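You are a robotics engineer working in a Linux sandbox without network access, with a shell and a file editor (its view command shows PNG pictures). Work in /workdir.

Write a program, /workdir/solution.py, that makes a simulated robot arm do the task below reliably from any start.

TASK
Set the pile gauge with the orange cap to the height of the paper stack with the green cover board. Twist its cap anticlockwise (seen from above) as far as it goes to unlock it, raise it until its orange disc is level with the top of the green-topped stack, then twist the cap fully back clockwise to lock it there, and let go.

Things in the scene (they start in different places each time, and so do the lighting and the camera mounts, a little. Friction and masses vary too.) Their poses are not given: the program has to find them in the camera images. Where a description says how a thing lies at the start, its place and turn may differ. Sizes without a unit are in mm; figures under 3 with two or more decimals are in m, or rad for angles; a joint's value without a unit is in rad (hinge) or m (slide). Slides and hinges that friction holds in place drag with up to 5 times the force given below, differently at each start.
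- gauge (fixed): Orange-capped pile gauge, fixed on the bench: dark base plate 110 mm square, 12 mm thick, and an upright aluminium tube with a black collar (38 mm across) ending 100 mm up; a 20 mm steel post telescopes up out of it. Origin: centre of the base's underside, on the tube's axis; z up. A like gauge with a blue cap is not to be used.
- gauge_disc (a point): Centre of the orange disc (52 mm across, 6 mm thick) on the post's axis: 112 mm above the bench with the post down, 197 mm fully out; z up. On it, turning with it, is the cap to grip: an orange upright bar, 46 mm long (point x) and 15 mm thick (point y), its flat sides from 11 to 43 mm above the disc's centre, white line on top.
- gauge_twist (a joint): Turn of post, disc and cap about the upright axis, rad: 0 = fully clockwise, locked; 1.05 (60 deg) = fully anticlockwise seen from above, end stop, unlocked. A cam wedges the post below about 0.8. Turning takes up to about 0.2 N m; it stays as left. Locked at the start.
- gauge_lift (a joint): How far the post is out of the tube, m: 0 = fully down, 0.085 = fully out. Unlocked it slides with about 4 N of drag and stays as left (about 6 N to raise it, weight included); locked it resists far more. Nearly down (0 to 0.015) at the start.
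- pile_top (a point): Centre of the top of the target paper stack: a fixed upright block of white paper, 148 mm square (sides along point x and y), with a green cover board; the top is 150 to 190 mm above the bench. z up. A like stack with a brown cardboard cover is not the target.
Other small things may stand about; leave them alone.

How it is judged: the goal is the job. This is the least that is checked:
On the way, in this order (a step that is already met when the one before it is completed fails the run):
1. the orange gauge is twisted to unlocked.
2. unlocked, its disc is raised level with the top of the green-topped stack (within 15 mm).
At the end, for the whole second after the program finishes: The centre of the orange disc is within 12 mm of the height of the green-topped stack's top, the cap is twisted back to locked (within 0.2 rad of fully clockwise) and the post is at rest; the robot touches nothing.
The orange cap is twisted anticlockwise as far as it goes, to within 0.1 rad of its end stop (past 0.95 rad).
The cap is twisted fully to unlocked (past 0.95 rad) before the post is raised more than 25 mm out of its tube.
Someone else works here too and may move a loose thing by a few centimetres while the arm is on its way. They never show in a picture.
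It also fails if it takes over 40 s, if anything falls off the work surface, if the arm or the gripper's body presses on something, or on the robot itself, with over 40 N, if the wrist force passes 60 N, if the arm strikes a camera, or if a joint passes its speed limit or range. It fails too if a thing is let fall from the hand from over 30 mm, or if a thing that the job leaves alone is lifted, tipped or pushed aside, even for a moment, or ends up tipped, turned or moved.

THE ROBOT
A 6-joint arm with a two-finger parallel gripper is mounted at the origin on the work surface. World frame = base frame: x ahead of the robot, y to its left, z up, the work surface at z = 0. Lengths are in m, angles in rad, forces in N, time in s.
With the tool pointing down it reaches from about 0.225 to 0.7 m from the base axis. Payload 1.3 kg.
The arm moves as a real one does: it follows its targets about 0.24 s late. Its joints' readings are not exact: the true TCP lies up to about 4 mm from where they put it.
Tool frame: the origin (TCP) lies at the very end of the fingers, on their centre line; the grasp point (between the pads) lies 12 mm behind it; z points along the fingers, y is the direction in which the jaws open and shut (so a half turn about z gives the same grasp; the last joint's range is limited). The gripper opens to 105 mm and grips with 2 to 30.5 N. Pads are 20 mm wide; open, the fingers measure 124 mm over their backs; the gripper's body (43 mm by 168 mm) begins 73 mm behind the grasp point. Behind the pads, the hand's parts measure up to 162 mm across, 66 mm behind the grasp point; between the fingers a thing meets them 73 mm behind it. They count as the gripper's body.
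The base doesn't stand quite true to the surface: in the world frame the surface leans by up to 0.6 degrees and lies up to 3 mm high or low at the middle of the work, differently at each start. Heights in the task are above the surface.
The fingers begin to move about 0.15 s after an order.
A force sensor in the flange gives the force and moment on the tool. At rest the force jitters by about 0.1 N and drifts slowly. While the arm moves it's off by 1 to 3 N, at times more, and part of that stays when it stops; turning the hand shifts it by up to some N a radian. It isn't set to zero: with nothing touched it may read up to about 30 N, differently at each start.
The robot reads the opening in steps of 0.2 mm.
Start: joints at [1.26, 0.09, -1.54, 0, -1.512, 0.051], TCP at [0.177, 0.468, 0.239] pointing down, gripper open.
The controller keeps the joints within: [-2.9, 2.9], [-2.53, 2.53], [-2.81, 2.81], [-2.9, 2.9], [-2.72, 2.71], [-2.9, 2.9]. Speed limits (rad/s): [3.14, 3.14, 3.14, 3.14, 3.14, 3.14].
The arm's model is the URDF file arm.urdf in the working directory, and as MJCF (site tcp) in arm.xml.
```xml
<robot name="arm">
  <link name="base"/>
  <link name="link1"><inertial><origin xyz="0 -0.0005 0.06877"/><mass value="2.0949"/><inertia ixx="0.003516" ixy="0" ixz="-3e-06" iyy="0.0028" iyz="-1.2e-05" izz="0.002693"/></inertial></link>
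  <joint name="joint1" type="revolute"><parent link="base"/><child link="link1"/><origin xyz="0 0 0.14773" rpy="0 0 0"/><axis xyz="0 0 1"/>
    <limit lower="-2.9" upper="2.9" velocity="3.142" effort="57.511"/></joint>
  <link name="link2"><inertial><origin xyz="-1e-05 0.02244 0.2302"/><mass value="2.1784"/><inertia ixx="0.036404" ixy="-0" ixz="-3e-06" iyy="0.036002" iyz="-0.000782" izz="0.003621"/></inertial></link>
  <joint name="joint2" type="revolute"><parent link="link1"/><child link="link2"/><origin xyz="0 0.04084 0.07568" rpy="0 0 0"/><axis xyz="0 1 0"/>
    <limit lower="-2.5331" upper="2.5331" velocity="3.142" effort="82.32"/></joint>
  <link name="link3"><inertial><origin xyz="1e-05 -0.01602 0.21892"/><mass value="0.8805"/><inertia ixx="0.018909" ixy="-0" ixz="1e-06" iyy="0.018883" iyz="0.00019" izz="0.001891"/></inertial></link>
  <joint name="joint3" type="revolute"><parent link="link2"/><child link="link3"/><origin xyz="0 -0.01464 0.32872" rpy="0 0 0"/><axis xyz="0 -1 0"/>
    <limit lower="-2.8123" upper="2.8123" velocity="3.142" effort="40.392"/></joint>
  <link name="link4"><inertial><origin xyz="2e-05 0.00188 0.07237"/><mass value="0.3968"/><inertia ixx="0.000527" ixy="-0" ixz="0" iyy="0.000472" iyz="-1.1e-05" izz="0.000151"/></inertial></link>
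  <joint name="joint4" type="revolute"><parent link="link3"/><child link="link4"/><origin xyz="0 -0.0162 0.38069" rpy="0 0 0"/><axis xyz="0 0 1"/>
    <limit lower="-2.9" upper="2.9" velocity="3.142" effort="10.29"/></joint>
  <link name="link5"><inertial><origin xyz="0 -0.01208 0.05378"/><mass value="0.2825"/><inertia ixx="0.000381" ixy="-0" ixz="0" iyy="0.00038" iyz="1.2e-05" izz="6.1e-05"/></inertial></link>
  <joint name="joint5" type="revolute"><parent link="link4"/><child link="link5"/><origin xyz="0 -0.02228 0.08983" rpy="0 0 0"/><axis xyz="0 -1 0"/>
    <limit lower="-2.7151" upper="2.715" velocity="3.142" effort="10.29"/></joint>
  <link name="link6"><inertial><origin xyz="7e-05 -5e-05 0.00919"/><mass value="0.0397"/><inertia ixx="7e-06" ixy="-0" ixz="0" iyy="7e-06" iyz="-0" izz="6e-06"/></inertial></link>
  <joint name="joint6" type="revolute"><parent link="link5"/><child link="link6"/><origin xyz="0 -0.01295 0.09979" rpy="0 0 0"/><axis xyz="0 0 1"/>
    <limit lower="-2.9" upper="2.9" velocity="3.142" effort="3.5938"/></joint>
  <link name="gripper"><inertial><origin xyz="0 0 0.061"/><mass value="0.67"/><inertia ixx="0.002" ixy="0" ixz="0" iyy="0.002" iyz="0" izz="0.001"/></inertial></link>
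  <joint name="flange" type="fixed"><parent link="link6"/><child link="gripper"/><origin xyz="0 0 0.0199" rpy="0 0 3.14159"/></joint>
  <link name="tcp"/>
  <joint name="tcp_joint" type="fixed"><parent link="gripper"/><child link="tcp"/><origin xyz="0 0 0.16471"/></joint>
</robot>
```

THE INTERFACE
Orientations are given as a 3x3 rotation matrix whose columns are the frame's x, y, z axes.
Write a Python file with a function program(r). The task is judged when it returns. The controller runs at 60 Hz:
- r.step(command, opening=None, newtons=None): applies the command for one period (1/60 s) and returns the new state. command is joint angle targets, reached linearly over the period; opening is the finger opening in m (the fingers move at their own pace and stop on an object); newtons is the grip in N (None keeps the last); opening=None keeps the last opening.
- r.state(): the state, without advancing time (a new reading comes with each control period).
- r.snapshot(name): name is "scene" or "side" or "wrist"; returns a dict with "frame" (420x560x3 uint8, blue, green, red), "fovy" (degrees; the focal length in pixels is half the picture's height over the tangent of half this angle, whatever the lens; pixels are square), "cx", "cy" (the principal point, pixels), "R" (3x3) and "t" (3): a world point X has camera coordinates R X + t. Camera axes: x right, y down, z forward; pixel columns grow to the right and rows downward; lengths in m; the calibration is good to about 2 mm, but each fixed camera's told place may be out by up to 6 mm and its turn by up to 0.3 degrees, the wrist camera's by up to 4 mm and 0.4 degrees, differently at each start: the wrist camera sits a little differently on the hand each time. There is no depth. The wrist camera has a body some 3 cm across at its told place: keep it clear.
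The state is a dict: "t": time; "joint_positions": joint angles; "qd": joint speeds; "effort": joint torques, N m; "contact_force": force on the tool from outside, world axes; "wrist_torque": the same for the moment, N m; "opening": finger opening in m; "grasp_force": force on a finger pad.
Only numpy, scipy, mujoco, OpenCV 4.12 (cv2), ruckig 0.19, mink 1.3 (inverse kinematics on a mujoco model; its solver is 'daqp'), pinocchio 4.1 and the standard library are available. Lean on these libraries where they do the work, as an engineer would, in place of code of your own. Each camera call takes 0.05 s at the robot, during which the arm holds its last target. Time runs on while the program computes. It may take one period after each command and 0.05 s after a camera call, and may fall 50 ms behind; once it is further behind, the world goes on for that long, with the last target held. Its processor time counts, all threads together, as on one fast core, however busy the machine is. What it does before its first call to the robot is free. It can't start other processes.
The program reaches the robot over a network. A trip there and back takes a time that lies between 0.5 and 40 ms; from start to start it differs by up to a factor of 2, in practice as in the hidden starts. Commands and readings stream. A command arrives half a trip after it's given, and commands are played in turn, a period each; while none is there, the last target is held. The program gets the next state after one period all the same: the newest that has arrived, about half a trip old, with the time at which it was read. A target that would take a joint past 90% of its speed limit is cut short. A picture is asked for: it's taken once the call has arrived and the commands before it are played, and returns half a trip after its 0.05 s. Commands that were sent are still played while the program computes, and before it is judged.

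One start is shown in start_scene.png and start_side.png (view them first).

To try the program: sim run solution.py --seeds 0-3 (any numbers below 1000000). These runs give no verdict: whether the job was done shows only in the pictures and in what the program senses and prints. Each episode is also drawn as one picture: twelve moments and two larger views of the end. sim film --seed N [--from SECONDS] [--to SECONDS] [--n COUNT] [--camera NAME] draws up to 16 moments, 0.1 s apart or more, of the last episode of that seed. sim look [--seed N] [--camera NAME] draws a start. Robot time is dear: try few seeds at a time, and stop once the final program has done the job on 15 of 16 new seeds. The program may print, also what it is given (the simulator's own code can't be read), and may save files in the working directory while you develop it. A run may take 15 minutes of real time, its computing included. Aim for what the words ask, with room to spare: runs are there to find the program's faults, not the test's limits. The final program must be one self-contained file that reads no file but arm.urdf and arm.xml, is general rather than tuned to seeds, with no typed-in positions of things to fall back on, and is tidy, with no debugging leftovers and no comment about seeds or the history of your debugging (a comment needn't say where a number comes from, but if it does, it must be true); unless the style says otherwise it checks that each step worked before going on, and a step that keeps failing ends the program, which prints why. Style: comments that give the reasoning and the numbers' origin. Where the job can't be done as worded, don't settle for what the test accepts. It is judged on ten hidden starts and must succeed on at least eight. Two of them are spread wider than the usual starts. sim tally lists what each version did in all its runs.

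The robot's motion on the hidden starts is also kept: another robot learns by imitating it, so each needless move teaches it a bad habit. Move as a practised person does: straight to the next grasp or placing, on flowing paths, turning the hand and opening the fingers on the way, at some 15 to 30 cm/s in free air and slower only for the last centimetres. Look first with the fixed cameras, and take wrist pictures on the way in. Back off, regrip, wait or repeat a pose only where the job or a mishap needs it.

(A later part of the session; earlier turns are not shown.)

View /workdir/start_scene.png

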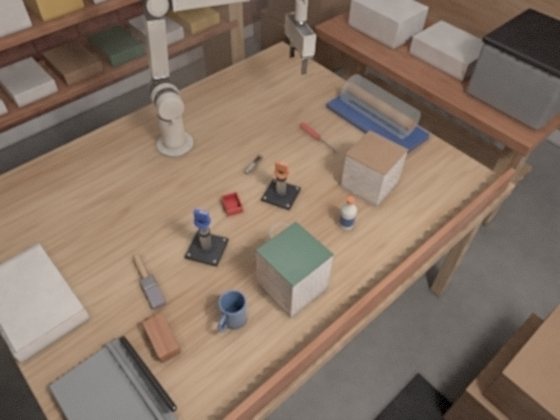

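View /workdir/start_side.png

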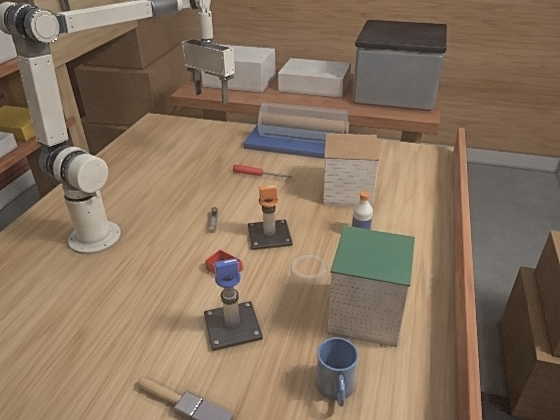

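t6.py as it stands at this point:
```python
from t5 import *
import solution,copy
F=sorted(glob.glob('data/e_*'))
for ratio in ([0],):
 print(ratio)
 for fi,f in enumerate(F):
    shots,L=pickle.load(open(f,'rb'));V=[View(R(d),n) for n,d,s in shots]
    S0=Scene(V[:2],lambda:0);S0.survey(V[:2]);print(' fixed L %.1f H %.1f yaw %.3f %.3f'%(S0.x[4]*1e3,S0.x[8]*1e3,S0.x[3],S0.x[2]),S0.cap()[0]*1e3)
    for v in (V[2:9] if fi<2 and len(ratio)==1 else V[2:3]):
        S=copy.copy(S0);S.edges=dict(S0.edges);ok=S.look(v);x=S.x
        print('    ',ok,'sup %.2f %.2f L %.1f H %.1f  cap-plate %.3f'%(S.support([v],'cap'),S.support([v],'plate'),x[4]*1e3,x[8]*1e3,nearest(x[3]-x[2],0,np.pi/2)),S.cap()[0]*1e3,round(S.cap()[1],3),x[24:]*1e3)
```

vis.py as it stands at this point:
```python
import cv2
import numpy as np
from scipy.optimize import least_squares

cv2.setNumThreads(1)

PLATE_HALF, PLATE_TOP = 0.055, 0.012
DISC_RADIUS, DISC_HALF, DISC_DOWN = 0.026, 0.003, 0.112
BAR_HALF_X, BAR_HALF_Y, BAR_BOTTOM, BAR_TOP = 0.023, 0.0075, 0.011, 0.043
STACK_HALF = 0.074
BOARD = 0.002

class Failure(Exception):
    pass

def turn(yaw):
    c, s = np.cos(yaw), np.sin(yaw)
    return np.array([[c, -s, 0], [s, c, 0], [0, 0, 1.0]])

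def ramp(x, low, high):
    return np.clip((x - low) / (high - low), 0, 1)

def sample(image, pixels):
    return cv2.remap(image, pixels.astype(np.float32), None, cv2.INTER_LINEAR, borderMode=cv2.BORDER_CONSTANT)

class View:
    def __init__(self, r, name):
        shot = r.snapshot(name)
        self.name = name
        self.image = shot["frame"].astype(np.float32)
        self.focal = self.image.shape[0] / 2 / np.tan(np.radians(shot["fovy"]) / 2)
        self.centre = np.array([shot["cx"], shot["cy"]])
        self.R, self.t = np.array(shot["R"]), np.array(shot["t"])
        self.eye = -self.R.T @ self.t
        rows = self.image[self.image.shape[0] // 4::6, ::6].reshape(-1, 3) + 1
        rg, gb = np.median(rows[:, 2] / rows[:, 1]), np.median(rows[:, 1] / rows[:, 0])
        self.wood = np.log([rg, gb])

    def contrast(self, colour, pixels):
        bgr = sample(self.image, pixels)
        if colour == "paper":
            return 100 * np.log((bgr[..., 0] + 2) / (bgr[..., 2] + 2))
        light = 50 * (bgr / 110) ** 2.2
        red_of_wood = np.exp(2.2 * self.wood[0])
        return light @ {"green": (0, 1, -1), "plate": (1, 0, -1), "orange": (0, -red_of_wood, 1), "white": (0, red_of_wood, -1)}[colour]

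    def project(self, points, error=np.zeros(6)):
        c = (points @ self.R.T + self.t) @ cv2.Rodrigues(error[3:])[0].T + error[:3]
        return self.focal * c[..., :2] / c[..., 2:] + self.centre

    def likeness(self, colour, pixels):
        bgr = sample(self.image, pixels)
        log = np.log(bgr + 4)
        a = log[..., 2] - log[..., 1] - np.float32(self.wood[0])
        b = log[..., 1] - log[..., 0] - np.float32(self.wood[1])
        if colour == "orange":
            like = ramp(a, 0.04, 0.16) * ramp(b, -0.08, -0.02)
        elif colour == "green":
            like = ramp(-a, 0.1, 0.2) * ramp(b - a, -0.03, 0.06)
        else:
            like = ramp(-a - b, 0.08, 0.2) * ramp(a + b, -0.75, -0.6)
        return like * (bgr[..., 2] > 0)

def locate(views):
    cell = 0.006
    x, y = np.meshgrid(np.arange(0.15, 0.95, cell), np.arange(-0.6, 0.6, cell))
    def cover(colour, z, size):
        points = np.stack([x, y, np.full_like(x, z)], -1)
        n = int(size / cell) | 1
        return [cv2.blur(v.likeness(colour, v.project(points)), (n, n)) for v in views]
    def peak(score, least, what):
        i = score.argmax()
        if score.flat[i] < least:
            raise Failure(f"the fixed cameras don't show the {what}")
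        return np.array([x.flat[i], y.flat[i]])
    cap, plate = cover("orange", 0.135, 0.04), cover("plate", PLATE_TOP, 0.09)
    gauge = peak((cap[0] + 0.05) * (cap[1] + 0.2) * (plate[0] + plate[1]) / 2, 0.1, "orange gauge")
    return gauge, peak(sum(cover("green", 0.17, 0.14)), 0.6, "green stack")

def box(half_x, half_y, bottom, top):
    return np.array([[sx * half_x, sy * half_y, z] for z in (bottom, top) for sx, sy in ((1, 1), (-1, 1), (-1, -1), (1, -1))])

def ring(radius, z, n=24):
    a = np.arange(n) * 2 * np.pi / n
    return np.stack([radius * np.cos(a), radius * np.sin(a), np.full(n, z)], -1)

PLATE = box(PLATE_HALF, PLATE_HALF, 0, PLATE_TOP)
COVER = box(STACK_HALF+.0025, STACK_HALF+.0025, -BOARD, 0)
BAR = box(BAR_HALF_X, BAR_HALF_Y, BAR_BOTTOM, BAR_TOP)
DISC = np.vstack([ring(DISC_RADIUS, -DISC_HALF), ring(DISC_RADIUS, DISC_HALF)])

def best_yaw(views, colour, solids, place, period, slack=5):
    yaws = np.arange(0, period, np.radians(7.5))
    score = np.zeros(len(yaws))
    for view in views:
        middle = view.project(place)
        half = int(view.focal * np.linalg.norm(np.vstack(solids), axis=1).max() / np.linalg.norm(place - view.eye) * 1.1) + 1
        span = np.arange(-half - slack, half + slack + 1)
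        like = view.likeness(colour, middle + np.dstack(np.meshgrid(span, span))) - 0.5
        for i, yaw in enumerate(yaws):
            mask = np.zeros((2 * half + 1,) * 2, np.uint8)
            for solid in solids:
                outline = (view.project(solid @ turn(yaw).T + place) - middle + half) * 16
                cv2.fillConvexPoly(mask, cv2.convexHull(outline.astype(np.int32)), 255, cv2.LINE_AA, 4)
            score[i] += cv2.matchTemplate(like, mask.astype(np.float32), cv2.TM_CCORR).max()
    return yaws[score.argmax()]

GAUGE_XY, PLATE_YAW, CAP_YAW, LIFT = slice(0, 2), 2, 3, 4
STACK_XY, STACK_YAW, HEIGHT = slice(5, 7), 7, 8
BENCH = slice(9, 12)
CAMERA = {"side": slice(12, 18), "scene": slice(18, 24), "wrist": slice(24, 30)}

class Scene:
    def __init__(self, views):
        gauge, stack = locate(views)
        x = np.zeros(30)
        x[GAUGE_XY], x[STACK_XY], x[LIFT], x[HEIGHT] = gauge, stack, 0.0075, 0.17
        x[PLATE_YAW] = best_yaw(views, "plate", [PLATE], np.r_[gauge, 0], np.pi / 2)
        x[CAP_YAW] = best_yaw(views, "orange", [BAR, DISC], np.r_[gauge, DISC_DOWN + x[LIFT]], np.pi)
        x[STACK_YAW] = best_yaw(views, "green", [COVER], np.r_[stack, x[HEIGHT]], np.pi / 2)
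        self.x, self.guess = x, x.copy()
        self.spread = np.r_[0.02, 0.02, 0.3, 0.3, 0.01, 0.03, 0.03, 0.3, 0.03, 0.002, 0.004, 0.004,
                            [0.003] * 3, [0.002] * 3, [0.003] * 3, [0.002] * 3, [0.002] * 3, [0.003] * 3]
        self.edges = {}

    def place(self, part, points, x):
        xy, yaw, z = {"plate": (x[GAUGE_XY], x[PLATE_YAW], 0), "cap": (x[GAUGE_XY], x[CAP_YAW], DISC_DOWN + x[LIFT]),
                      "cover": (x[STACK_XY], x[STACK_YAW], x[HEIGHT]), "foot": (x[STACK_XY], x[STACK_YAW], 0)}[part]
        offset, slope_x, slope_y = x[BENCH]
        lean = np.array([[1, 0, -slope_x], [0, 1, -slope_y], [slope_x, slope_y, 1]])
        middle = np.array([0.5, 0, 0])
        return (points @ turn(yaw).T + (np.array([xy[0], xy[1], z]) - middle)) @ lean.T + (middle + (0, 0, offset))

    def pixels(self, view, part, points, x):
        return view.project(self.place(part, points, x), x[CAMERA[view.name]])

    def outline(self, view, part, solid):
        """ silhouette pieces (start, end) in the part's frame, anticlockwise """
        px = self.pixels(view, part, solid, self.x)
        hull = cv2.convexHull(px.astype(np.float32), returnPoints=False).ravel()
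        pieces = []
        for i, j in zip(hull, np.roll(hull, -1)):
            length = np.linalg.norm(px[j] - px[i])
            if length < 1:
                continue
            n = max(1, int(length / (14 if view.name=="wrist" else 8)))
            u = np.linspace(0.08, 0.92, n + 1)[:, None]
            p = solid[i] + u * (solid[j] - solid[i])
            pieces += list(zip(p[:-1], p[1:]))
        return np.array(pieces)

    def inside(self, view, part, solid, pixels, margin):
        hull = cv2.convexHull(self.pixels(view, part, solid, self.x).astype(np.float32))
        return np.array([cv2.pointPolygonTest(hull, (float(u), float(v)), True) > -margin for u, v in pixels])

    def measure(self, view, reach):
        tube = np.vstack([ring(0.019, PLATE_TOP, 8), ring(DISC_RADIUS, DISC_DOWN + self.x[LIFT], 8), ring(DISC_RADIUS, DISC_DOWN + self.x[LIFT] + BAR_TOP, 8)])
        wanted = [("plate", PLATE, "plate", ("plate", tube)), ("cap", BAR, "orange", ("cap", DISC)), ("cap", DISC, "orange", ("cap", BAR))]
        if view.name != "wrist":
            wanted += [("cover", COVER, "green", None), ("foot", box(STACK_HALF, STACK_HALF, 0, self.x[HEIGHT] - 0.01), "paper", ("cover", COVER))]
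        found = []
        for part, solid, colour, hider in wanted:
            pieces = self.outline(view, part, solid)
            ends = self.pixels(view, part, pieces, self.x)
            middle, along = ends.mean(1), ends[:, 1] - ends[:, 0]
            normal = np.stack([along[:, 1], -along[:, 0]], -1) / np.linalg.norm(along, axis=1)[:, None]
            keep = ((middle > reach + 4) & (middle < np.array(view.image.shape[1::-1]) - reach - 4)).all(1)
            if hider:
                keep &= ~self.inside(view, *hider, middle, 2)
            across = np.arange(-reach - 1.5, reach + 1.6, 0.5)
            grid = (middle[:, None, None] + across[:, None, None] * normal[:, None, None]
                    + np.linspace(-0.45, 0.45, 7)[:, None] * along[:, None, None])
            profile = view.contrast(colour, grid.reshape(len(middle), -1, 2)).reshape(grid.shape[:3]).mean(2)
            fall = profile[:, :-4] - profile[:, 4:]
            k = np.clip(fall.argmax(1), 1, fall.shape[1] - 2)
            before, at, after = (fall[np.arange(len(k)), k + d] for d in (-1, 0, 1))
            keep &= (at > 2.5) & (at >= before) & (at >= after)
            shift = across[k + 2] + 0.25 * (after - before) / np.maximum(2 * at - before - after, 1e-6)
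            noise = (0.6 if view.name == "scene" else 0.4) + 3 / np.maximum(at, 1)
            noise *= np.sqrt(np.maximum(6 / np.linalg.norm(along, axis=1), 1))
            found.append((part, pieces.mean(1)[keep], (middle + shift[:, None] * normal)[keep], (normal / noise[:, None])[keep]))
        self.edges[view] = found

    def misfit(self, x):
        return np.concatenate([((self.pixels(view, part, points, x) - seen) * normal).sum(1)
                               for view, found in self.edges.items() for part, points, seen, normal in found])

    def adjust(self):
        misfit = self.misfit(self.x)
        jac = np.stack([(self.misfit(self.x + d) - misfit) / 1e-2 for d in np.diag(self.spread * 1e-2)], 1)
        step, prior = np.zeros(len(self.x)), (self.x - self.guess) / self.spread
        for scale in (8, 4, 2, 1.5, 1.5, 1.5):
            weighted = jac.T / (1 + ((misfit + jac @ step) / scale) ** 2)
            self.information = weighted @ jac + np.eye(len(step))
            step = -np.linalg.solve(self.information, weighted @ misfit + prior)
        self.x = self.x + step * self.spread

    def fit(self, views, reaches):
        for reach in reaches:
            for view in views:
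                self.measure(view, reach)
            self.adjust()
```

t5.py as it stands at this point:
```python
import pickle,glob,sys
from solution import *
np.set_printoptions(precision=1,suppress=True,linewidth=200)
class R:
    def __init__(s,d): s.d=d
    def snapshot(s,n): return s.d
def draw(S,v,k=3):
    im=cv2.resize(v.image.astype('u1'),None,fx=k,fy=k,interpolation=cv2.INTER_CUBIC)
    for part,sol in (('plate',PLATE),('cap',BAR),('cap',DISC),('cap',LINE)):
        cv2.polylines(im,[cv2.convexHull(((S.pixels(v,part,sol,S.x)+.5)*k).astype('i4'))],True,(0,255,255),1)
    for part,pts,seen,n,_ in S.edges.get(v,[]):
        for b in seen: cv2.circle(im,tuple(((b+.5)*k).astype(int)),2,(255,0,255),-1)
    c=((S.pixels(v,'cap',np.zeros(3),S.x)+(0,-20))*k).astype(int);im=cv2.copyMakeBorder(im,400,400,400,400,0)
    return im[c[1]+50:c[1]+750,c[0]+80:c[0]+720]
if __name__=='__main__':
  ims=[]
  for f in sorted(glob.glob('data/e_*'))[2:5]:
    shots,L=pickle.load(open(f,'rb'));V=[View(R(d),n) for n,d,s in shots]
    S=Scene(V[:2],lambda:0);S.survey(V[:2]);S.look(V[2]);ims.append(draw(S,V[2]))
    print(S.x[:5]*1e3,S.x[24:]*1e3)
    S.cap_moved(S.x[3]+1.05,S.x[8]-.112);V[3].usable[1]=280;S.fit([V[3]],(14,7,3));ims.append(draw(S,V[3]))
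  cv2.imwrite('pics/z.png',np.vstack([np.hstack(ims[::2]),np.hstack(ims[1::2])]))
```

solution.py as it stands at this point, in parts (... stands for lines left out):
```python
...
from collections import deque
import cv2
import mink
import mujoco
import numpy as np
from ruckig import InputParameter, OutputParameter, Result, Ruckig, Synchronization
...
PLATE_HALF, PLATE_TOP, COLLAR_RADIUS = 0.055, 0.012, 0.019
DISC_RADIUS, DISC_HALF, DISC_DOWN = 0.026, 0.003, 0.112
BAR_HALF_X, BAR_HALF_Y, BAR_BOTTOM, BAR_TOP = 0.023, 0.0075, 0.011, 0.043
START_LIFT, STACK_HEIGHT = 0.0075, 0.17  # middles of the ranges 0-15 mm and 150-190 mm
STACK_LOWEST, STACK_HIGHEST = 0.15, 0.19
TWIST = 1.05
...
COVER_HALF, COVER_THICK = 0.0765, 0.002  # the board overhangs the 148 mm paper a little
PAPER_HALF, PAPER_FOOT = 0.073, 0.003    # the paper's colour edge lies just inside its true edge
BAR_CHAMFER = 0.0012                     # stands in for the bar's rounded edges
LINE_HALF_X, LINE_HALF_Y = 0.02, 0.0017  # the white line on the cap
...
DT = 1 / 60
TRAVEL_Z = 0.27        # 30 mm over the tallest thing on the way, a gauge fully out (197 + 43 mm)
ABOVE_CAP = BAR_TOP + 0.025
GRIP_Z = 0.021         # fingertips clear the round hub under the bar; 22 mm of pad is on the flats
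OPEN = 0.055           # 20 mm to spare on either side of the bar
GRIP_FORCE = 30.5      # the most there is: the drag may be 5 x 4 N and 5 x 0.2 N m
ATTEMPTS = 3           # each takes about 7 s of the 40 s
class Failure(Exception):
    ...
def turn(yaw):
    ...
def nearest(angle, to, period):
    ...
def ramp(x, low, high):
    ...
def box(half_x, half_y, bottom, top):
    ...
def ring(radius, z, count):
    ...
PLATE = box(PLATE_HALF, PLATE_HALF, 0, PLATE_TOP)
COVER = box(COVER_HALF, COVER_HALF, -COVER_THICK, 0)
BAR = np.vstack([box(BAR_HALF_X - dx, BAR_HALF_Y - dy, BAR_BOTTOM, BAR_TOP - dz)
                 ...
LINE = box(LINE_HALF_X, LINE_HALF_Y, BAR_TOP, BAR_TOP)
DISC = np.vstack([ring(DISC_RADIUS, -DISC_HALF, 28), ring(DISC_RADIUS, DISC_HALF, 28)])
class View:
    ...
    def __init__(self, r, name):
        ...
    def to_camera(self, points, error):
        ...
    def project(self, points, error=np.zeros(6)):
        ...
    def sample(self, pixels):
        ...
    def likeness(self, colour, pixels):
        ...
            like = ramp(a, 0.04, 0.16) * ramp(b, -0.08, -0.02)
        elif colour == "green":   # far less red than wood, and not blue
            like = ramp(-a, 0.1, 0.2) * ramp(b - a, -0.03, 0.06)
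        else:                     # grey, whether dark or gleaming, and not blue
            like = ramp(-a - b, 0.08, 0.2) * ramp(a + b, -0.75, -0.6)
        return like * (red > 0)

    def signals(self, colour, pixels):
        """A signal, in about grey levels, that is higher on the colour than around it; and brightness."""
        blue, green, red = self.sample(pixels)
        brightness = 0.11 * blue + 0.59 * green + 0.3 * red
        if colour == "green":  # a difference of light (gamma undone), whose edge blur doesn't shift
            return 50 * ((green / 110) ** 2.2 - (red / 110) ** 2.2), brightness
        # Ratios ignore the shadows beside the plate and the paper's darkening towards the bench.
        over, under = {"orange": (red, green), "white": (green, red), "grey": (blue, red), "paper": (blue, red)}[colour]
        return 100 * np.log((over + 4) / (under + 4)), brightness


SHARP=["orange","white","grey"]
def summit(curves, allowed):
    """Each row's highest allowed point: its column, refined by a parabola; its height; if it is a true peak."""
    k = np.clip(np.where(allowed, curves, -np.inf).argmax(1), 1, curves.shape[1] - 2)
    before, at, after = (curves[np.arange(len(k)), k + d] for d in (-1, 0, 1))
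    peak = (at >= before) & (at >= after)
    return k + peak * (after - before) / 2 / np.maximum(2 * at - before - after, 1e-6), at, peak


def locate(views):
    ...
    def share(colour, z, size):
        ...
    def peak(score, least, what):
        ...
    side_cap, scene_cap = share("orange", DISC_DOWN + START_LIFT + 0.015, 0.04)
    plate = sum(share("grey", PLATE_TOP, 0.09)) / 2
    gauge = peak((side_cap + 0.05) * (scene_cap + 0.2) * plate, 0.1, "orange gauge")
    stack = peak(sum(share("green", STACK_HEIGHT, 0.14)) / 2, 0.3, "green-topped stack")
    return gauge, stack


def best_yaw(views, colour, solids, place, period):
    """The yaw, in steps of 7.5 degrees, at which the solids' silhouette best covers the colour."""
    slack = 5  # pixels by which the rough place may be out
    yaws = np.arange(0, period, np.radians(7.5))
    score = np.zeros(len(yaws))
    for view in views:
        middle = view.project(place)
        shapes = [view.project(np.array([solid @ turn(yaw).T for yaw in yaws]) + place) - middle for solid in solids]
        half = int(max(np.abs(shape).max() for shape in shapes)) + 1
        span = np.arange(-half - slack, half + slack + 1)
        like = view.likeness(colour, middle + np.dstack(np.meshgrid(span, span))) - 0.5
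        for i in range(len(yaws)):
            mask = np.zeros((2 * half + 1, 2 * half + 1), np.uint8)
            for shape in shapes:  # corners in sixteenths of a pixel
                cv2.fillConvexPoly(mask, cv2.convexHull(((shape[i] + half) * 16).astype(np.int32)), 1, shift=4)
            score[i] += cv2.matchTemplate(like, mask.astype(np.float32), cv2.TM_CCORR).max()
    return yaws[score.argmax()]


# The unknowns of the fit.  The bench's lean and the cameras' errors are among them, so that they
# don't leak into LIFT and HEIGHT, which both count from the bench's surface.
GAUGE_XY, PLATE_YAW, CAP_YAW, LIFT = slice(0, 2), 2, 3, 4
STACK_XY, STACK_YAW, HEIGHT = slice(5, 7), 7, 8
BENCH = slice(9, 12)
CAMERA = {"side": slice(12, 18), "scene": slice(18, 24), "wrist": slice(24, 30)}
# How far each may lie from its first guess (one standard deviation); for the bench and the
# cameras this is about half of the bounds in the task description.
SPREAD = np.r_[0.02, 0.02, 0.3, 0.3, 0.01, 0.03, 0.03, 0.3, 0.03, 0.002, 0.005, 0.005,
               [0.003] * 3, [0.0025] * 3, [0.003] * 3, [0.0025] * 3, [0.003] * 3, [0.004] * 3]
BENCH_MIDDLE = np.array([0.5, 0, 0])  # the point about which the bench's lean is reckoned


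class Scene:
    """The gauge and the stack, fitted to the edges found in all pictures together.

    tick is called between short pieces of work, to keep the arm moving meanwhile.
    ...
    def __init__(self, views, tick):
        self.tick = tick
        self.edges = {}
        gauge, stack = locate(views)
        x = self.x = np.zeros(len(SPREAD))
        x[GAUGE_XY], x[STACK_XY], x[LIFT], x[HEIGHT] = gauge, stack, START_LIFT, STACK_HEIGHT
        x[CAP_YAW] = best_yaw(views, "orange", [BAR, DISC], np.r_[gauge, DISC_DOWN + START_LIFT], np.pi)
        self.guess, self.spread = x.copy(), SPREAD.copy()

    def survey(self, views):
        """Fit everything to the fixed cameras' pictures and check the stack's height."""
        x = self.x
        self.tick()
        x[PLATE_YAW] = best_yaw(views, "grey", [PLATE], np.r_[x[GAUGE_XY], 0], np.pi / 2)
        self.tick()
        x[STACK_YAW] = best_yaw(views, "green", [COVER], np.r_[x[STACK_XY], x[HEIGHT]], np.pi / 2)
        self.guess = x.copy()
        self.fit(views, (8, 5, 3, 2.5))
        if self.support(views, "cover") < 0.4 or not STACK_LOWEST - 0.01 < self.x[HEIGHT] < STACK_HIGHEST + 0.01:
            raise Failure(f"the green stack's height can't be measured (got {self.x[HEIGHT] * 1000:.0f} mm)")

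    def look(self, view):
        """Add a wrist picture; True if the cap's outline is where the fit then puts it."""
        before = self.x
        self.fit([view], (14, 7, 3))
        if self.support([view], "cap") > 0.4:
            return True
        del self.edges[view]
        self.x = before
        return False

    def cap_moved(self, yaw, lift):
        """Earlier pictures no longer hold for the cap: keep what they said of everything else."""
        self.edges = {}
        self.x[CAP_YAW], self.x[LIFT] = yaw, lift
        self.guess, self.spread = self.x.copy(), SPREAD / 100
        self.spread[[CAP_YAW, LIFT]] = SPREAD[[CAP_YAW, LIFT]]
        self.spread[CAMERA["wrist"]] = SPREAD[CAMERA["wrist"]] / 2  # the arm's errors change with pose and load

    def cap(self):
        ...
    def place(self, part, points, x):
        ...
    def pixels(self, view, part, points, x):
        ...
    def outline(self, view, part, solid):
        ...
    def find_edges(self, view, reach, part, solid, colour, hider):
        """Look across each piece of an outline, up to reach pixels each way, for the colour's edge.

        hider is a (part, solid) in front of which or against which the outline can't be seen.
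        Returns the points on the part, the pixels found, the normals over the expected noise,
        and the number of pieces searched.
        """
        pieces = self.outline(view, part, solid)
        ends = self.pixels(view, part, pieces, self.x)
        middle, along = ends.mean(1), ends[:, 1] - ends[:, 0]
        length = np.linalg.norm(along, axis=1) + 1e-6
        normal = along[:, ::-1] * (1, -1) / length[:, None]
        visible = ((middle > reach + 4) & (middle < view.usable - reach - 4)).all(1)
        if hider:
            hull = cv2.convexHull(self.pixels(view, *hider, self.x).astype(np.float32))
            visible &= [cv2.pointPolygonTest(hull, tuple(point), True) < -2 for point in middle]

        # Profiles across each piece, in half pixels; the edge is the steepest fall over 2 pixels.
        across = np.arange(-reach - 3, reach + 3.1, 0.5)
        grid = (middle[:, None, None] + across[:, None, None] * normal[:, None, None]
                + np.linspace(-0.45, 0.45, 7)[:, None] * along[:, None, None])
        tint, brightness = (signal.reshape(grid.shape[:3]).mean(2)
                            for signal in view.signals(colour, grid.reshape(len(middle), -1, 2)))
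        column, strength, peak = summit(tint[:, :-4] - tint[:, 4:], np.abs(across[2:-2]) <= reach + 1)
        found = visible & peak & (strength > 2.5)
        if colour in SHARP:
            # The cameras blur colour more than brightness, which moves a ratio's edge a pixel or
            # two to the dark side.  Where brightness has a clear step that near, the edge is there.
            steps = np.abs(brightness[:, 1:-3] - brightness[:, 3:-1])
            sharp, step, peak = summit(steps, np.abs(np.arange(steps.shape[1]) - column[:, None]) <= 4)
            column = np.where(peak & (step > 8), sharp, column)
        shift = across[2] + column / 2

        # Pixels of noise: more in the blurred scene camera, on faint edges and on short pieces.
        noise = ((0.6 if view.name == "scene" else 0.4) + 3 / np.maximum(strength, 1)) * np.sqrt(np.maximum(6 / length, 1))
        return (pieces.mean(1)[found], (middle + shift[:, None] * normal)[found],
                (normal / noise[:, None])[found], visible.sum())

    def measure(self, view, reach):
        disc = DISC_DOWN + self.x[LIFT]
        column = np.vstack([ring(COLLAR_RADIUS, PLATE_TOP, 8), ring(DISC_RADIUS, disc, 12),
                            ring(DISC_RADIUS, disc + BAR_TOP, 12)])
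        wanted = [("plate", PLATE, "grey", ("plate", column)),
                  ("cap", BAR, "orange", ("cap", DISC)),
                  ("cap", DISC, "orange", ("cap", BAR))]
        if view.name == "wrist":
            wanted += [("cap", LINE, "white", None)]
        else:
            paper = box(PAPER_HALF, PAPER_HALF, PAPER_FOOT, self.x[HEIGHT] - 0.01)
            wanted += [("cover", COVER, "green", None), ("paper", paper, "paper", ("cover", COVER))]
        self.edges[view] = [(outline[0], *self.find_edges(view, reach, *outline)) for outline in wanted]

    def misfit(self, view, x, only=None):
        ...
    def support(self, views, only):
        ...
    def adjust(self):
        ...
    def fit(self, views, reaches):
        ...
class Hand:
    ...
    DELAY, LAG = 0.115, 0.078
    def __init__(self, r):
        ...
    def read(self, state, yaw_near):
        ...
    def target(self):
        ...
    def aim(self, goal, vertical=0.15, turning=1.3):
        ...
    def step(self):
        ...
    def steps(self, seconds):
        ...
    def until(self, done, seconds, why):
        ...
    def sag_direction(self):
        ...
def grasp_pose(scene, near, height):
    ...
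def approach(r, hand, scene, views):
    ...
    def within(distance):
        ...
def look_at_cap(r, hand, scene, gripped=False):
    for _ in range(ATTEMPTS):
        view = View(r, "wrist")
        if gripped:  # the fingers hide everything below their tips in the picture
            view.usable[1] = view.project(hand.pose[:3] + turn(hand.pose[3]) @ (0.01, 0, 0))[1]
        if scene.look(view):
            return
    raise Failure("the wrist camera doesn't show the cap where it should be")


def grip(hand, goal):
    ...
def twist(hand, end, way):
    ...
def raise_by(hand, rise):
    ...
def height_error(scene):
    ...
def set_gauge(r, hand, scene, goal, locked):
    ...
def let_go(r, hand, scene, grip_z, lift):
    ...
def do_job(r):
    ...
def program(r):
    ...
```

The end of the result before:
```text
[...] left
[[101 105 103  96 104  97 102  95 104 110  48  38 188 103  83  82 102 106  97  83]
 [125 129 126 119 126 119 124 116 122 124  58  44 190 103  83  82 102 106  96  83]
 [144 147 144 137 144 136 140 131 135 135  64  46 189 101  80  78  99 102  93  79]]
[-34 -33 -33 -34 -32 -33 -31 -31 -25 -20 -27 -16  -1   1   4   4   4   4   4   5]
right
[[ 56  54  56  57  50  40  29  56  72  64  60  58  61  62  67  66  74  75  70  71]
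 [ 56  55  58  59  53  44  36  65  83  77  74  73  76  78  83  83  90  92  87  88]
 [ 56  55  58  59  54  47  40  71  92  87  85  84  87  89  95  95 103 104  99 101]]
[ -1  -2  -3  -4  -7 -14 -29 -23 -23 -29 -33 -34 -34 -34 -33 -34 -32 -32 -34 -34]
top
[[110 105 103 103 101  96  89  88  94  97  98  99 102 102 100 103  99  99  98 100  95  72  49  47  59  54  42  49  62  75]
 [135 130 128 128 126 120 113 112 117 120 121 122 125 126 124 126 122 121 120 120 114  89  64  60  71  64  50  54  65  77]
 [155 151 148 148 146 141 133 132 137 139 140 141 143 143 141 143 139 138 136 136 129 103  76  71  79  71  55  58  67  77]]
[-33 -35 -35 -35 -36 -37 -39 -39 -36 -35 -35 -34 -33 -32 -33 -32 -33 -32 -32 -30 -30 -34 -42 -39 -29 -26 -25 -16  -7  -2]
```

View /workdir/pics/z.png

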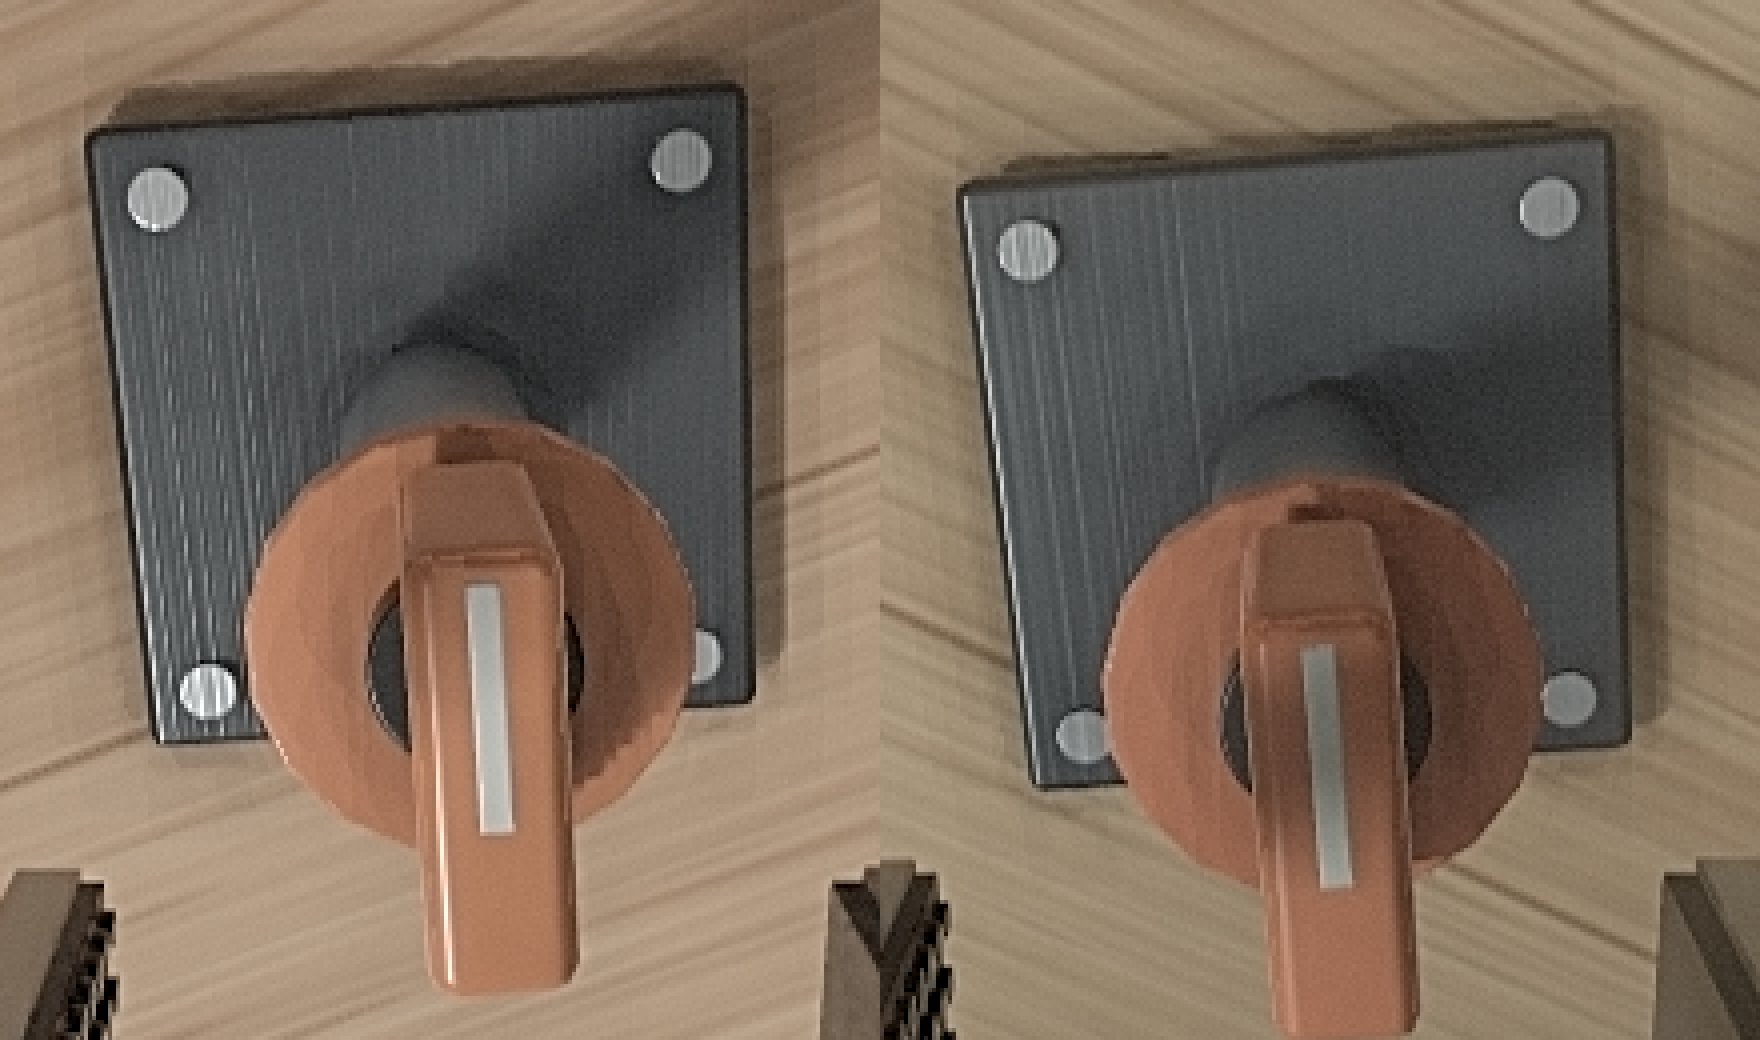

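```bash
cd /workdir; python - <<'E'
s=open('solution.py').read()
a=s.index('    def signals(self');b=s.index('def summit')
s=s[:a]+'''    def contrast(self, colour, pixels):
        """A signal, in about grey levels, that is higher on the colour than around it."""
        blue, green, red = self.sample(pixels)
        if colour == "dark":
            return -100 * np.log(green + 4)
        if colour == "pale":  # a ratio, which shadows leave alone
            return 100 * np.log((blue + 2) / (red + 2))
        # Blur mixes light, not grey levels: with the gamma left in, dark things come out too small.
        blue, green, red = (50 * (channel / 110) ** 2.2 for channel in (blue, green, red))
        orange = red - self.wood_red ** 2.2 * green
        return {"orange": orange, "white": -orange, "green": green - red, "grey": blue - red}[colour]


'''+s[b:]
a=s.index('        tint, brightness =');b=s.index('        shift = across[2]')
s=s[:a]+'''
        def falls(of):
            profile = view.contrast(of, grid.reshape(len(middle), -1, 2)).reshape(grid.shape[:3]).mean(2)
            return profile[:, :-4] - profile[:, 4:]

        column, strength, peak = summit(falls(colour), np.abs(across[2:-2]) <= reach + 0.5)
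        found = visible & peak & (strength > 2.5)
        if (part, colour) == ("plate", "pale"):
            # The plate has a dark rim whose colour doesn't show: go on up to 3 pixels to its outside.
            beyond = np.arange(len(across) - 4) - column[:, None]
            column, _, peak = summit(falls("dark"), (beyond >= 0) & (beyond <= 6))
            found &= peak
'''+s[b:]
s=s.replace('np.arange(-reach - 3, reach + 3.1, 0.5)','np.arange(-reach - 2, reach + 4.1, 0.5)')
a=s.index('        wanted = [("plate"');b=s.index('        self.edges[view] = [')
s=s[:a]+'''        wanted = [("cap", BAR, "orange", ("cap", DISC)), ("cap", DISC, "orange", ("cap", BAR))]
        if view.name == "wrist":  # this close the plate's shadow is wide enough to pass for its edge
            wanted += [("plate", PLATE, "pale", ("plate", column)), ("cap", LINE, "white", None)]
        else:
            paper = box(PAPER_HALF, PAPER_HALF, PAPER_FOOT, self.x[HEIGHT] - 0.01)
            wanted += [("plate", PLATE, "grey", ("plate", column)),
                       ("cover", COVER, "green", None), ("paper", paper, "pale", ("cover", COVER))]
'''+s[b:]

a=s.index('def best_yaw');b=s.index('# The unknowns of the fit')
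s=s[:a]+'''def match(views, colour, solids, place, yaws, slack=5, holes=()):
    """Find the yaw at which the silhouette of the solids, less the holes, best covers the colour.

    The silhouette may slide by slack pixels.  Returns the yaw and its slide in the last view.
    """
    score, slides = np.zeros(len(yaws)), np.zeros((len(yaws), 2))
    for view in views:
        middle = view.project(place)
        shapes = [view.project(np.array([solid @ turn(yaw).T for yaw in yaws]) + place) - middle
                  for solid in (*solids, *holes)]
        half = int(max(np.abs(shape).max() for shape in shapes)) + 1
        span = np.arange(-half - slack, half + slack + 1)
        like = view.likeness(colour, middle + np.dstack(np.meshgrid(span, span))) - 0.5
        for i in range(len(yaws)):
            mask = np.zeros((2 * half + 1, 2 * half + 1), np.uint8)
            for n, shape in enumerate(shapes):
                corners = ((shape[i] + half) * 16).astype(np.int32)  # in sixteenths of a pixel
                cv2.fillConvexPoly(mask, cv2.convexHull(corners), int(n < len(solids)), shift=4)
            _, best, _, slides[i] = cv2.minMaxLoc(cv2.matchTemplate(like, mask.astype(np.float32), cv2.TM_CCORR))
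            score[i] += best
    return yaws[score.argmax()], slides[score.argmax()] - slack


'''+s[b:]
s=s.replace('''x[CAP_YAW] = best_yaw(views, "orange", [BAR, DISC], np.r_[gauge, DISC_DOWN + START_LIFT], np.pi)''','''x[CAP_YAW], _ = match(views, "orange", [BAR, DISC], np.r_[gauge, DISC_DOWN + START_LIFT], HALF_TURN)''')
s=s.replace('''x[PLATE_YAW] = best_yaw(views, "grey", [PLATE], np.r_[x[GAUGE_XY], 0], np.pi / 2)''','''x[PLATE_YAW], _ = match(views, "grey", [PLATE], np.r_[x[GAUGE_XY], 0], QUARTER_TURN)''')
s=s.replace('''x[STACK_YAW] = best_yaw(views, "green", [COVER], np.r_[x[STACK_XY], x[HEIGHT]], np.pi / 2)''','''x[STACK_YAW], _ = match(views, "green", [COVER], np.r_[x[STACK_XY], x[HEIGHT]], QUARTER_TURN)''')
s=s.replace('''BENCH_MIDDLE = np''','''HALF_TURN, QUARTER_TURN = np.radians(np.arange(0, 180, 7.5)), np.radians(np.arange(0, 90, 7.5))  # yaws to try
BENCH_MIDDLE = np''')
a=s.index('    def look(self');b=s.index('    def cap_moved')
s=s[:a]+'''    def look(self, view, yaw_known):
        """Fit a wrist picture in place of the last; True if the cap's outline then agrees with it.

        Only one is kept because in motion the camera's told pose is out differently each time.
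        """
        before = self.x, self.edges
        self.x, self.edges = self.x.copy(), {old: found for old, found in self.edges.items() if old.name != "wrist"}
        # From this close a few mm are many pixels, so the silhouette is lined up first.
        centre = self.place("cap", np.zeros(3), self.x)
        yaws = self.x[CAP_YAW] + (np.zeros(1) if yaw_known else np.arange(-0.5, 0.51, 0.1))
        self.x[CAP_YAW], slide = match([view], "orange", [BAR, DISC], centre, yaws, slack=36, holes=[LINE])
        depth = (view.R @ centre + view.t)[2]
        self.x[CAMERA["wrist"]] = np.r_[slide * depth / view.focal, np.zeros(4)]
        self.fit([view], (7, 4, 2.5))
        if self.support([view], "cap") > 0.5:
            return True
        self.x, self.edges = before
        return False

'''+s[b:]
s=s.replace('scene.look(view)','scene.look(view, yaw_known=gripped)')
s=s.replace('''        self.fit([view], (7, 4, 2.5))''','''        self.spread[CAP_YAW] = SPREAD[CAP_YAW] / (100 if yaw_known else 1)
        self.fit([view], (7, 4, 2.5))''').replace('self.spread[[CAP_YAW, LIFT]] = SPREAD[[CAP_YAW, LIFT]]','self.spread[LIFT] = SPREAD[LIFT]')
open('solution.py','w').write(s)
E
sed -i 's/S.look(v)/S.look(v,False)/' t6.py; sed -i 's/S.look(V\[2\])/S.look(V[2],False)/; s/S.fit(\[V\[3\]\],(14,7,3))/print(S.look(V[3],True),S.x[4]*1e3,S.x[8]*1e3-112,S.x[24:]*1e3)/' t5.py
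python t6.py; python t5.py
```

View /workdir/pics/z.png

```text
[0]
 fixed L 11.4 H 155.8 yaw 3.052 1.311 [ 485.2 -101.4  122.8]
     True sup 0.84 1.00 L 11.4 H 156.1  cap-plate -0.009 [ 486.7 -103.8  122.1] 2.824 [  2.8  -0.   -0.8   3.7 -11.1  -2.4]
     True sup 0.85 1.00 L 7.6 H 155.5  cap-plate 0.015 [ 485.8 -103.   119.9] 2.845 [  3.3   0.8  -1.6   6.2 -13.1  -3.1]
     True sup 0.88 0.98 L 8.8 H 155.3  cap-plate 0.011 [ 485.1 -102.7  121.1] 2.84 [  2.7   0.8  -1.3   6.1 -11.8  -2.7]
     True sup 0.89 1.00 L 10.0 H 155.4  cap-plate 0.009 [ 484.8 -102.6  122.5] 2.839 [  2.3   0.8  -1.4   4.9 -11.2  -2.6]
     True sup 0.85 1.00 L 10.2 H 155.4  cap-plate 0.006 [ 484.6 -102.5  122.5] 2.836 [  2.2   0.7  -1.2   4.4 -11.   -2.5]
     True sup 0.86 1.00 L 10.1 H 155.4  cap-plate 0.007 [ 484.6 -102.5  122.5] 2.837 [  2.2   0.7  -1.3   4.4 -11.   -2.5]
     True sup 0.86 1.00 L 11.6 H 155.6  cap-plate 0.004 [ 484.2 -102.9  124.2] 2.835 [  1.9   0.8  -1.4   3.8 -10.6  -2.4]
 fixed L 2.1 H 171.2 yaw 0.392 0.538 [ 439.3 -155.9  115.3]
     True sup 0.79 0.87 L 6.4 H 169.7  cap-plate -0.014 [ 437.4 -156.3  114.7] 0.526 [ 1.4  1.7  1.5  7.  -4.6 -1.7]
     True sup 0.85 0.96 L 4.2 H 169.4  cap-plate 0.024 [ 436.6 -155.3  115.2] 0.561 [ 0.9  2.2  0.2  7.6 -5.7 -1.9]
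     True sup 0.83 0.89 L 4.9 H 169.6  cap-plate 0.016 [ 436.2 -155.   116.2] 0.554 [ 0.4  2.2 -0.1  7.5 -3.5 -1.4]
     True sup 0.83 0.91 L 5.3 H 169.9  cap-plate -0.001 [ 435.8 -154.8  116.8] 0.537 [-0.   2.1 -0.2  6.6 -2.3 -1.1]
     True sup 0.89 0.85 L 5.3 H 170.0  cap-plate 0.009 [ 435.7 -154.8  117.1] 0.548 [-0.1  2.  -0.3  6.2 -2.  -1. ]
     True sup 0.89 0.88 L 5.3 H 170.1  cap-plate 0.007 [ 435.7 -154.7  117.1] 0.546 [-0.2  2.  -0.3  5.9 -1.9 -1. ]
     True sup 0.86 0.84 L 7.2 H 170.7  cap-plate 0.009 [ 435.5 -154.8  118.7] 0.549 [-0.2  1.8 -0.3  5.  -0.8 -0.6]
 fixed L 2.1 H 171.2 yaw 0.392 0.538 [ 439.3 -155.9  115.3]
     True sup 0.85 0.90 L 4.1 H 169.4  cap-plate 0.028 [ 436.9 -154.7  115.3] 0.564 [ 0.9  1.9 -0.   7.  -6.2 -2.1]
 fixed L 9.1 H 158.9 yaw 2.724 1.083 [476.   64.4 120.7]
     True sup 0.84 1.00 L 7.5 H 157.2  cap-plate 0.006 [474.5  59.3 115.8] 2.651 [ 3.7  0.5  2.8  6.8 -8.9 -2.7]
 fixed L 11.4 H 155.8 yaw 3.052 1.311 [ 485.2 -101.4  122.8]
     True sup 0.86 1.00 L 8.4 H 155.8  cap-plate 0.001 [ 486.2 -103.7  120.7] 2.831 [  3.3   1.   -1.5   6.9 -11.9  -2.7]
[ 436.9 -155.4  535.9  563.9    4.1] [ 0.9  1.9 -0.   7.  -6.2 -2.1]
True 60.307698181714706 57.37321329735835 [ 0.3  3.5  1.2  3.2  2.  -0.6]
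[ 475.2   61.2 1073.9 2651.2    7.5] [ 3.7  0.5  2.8  6.8 -8.9 -2.7]
True 51.588050566593246 45.164877340059434 [ 3.2  1.5  3.5  7.6  0.6 -1. ]
[ 485.7 -102.8 1259.9 2832.1    8.4] [  3.3   1.   -1.5   6.9 -11.9  -2.7]
True 49.4581871922338 43.76667710875762 [ 5.1  1.6 -0.9  5.4 -5.7 -1.4]
```

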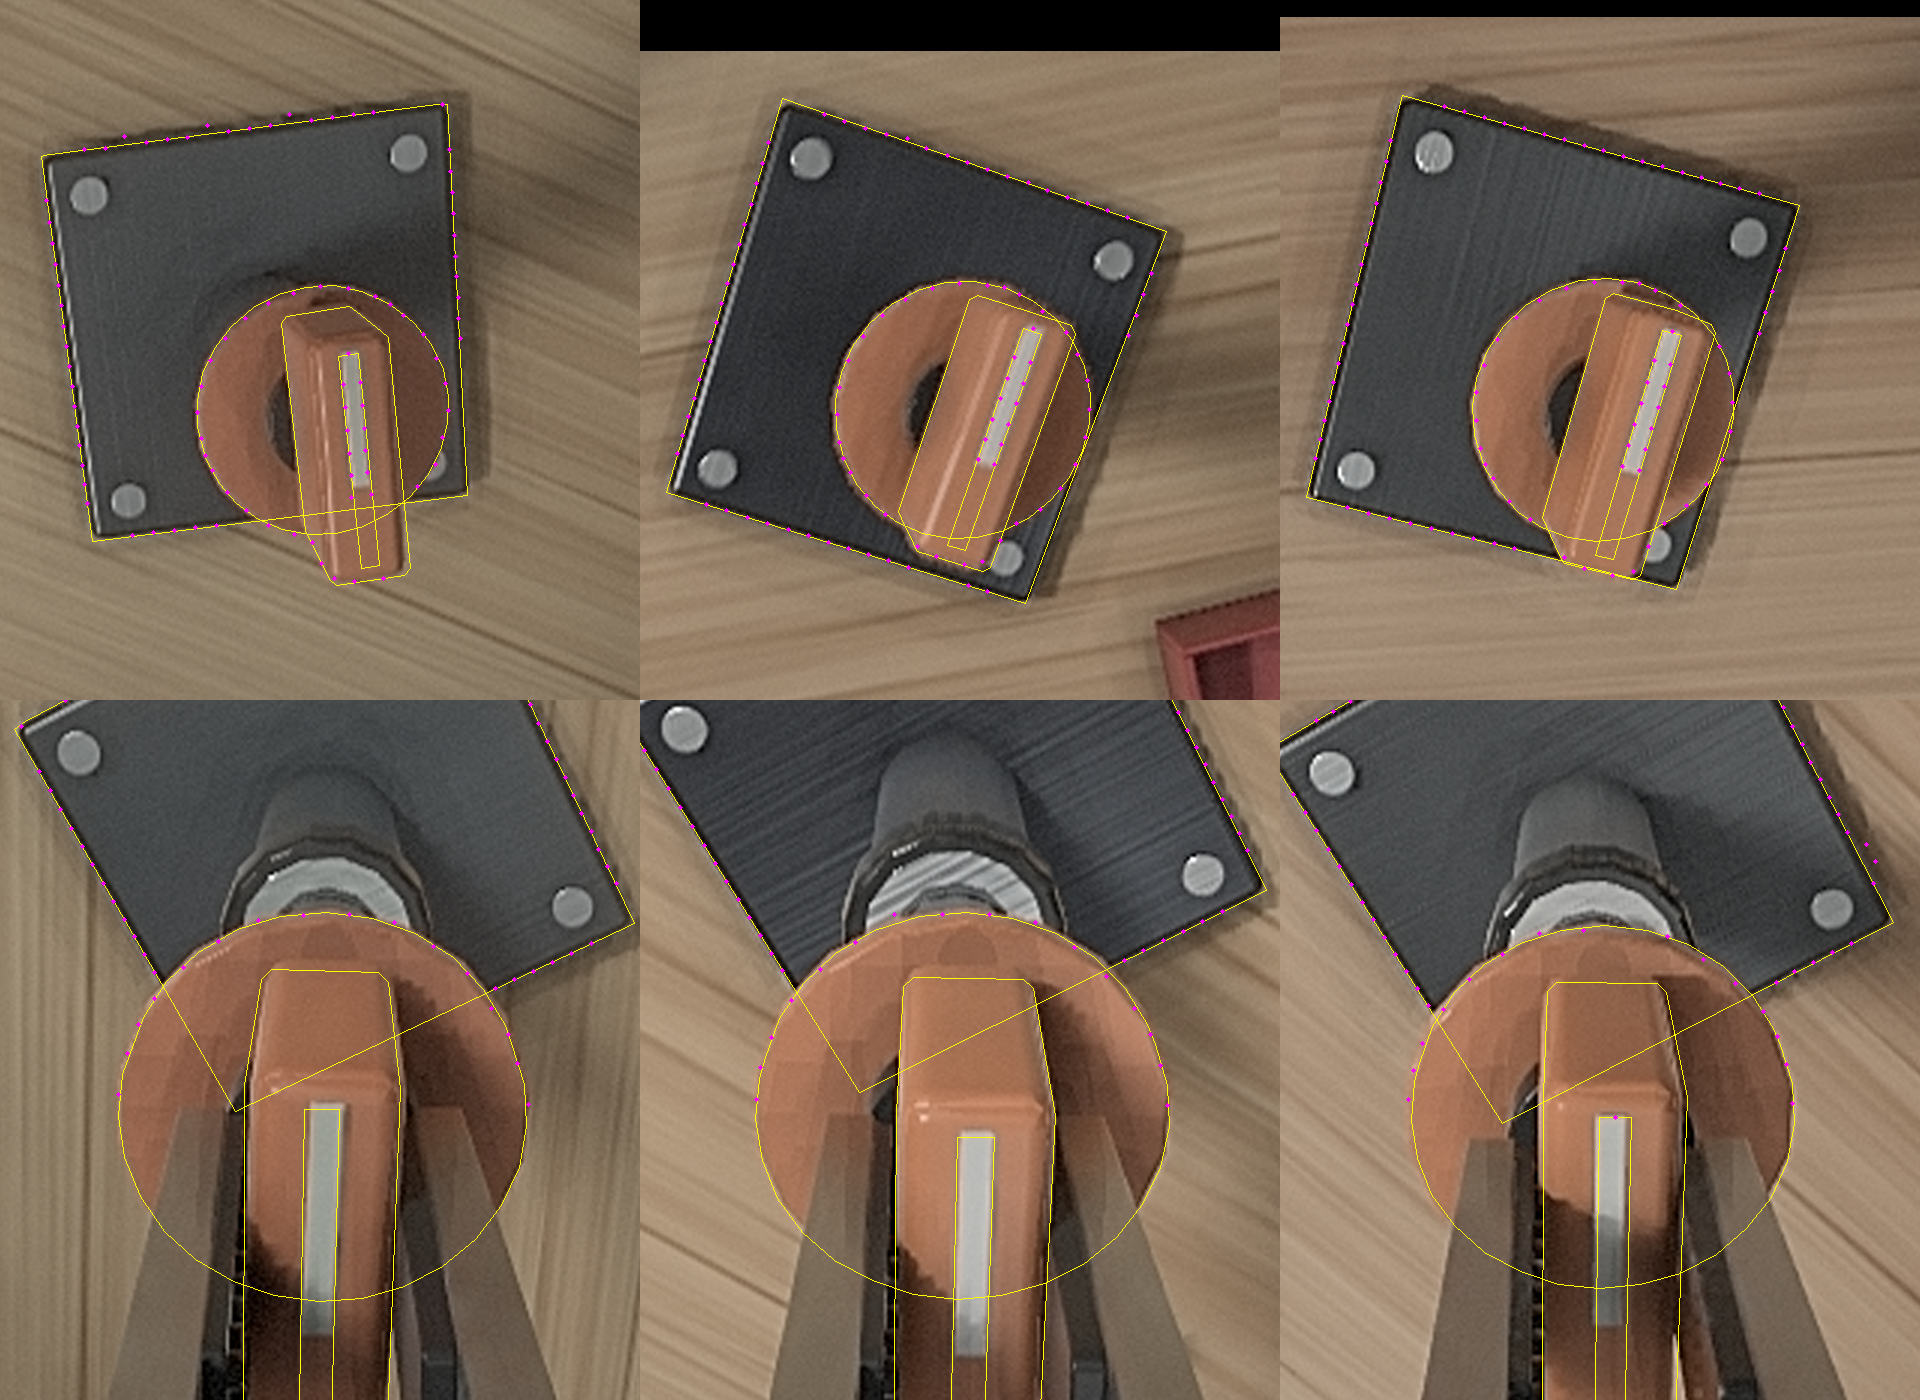

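```bash
cd /workdir; cat > t8.py <<'E'
from t5 import *
import solution,copy
F=sorted(glob.glob('data/e_*'))
fe=Scene.find_edges;B={}
def f2(s,view,reach,part,solid,colour,hider):
    p,seen,n,c=fe(s,view,reach,part,solid,colour,hider)
    if view.name=='wrist': seen=seen+B.get(colour,0)*n/np.linalg.norm(n,axis=1)[:,None]
    return p,seen,n,c
Scene.find_edges=f2
for f in F[:2]:
    shots,L=pickle.load(open(f,'rb'));V=[View(R(d),n) for n,d,s in shots]
    S0=Scene(V[:2],lambda:0);S0.survey(V[:2])
    for bo,bp in ((0,0),(.3,0),(.6,0),(.9,0),(.6,.3)):
        B.update(orange=bo,pale=bp);o=[]
        for v in V[3:9]:
            S=copy.copy(S0);S.look(v,False);o.append([S.x[4]*1e3,S.cap()[0][2]*1e3,S.x[26]*1e3,np.mean(abs(S.misfit(v,S.x,'cap')).clip(0,3))*10])
        print(bo,bp,*np.array(o).T)
m=mujoco.MjModel.from_xml_path('arm.xml');d=mujoco.MjData(m);d.qpos[:]=shots[9][2]['joint_positions'];mujoco.mj_forward(m,d);J=np.zeros((3,6));mujoco.mj_jacSite(m,d,J,None,0)
g=J/(57.5, 82.3, 40.4, 10.3, 10.3, 3.6)@J[2];print((g/g[2]).tolist(),d.site_xpos.tolist())
E
python t8.py
```

```text
0 0 [ 7.6  8.8 10.  10.2 10.1 11.6] [119.9 121.1 122.5 122.5 122.5 124.2] [-1.6 -1.3 -1.4 -1.2 -1.3 -1.4] [7.5 8.1 7.8 8.1 8.1 8.7]
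0.3 0 [ 9.1 10.1 11.  11.1 11.  12.1] [121.5 122.4 123.5 123.5 123.5 124.7] [-1.5 -1.3 -1.4 -1.3 -1.3 -1.5] [6.8 7.9 7.7 8.2 8.2 8.8]
0.6 0 [10.7 11.2 12.  12.  11.9 12.6] [123.  123.6 124.5 124.3 124.4 125.2] [-1.5 -1.4 -1.5 -1.4 -1.4 -1.5] [6.2 8.  7.9 8.6 8.7 9.1]
0.9 0 [12.1 12.3 12.8 12.8 12.8 13.1] [124.5 124.8 125.3 125.2 125.3 125.8] [-1.6 -1.6 -1.6 -1.4 -1.5 -1.6] [5.7 7.5 8.6 9.  9.3 9.9]
0.6 0.3 [ 9.3 10.1 10.9 10.8 10.8 11.7] [123.2 123.7 124.6 124.5 124.5 125.2] [-2.6 -2.2 -2.3 -2.1 -2.2 -2.1] [6.6 8.1 8.2 8.9 9.  9.2]
0 0 [4.2 4.9 5.3 5.3 5.3 7.2] [115.2 116.2 116.8 117.1 117.1 118.7] [ 0.2 -0.1 -0.2 -0.3 -0.3 -0.3] [6.3 7.1 8.1 7.6 7.5 7.9]
0.3 0 [5.1 5.8 6.1 6.1 6.1 7.8] [116.2 117.3 117.7 118.  118.1 119.4] [-0.  -0.2 -0.3 -0.4 -0.4 -0.4] [5.9 7.  8.1 7.9 8.  7.9]
0.6 0 [6.  6.8 6.8 6.9 7.  8.4] [117.4 118.3 118.5 118.8 118.9 120. ] [-0.2 -0.4 -0.4 -0.5 -0.5 -0.4] [5.3 7.1 8.5 8.5 8.4 8. ]
0.9 0 [6.9 7.7 7.5 7.7 7.7 9. ] [118.4 119.4 119.3 119.6 119.7 120.7] [-0.4 -0.6 -0.5 -0.6 -0.6 -0.4] [5.7 7.3 8.6 9.3 9.4 8.7]
0.6 0.3 [5.1 5.7 5.7 6.  6.  7.8] [118.  118.6 118.8 119.  119.1 120.1] [-1.2 -1.3 -1.1 -1.1 -1.1 -0.9] [5.5 7.3 8.7 8.7 8.6 8. ]
[0.6221365438790998, -0.3041868691742438, 1.0] [[0.43858542192969635, -0.1558069125094319, 0.1305987227993631]]
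```

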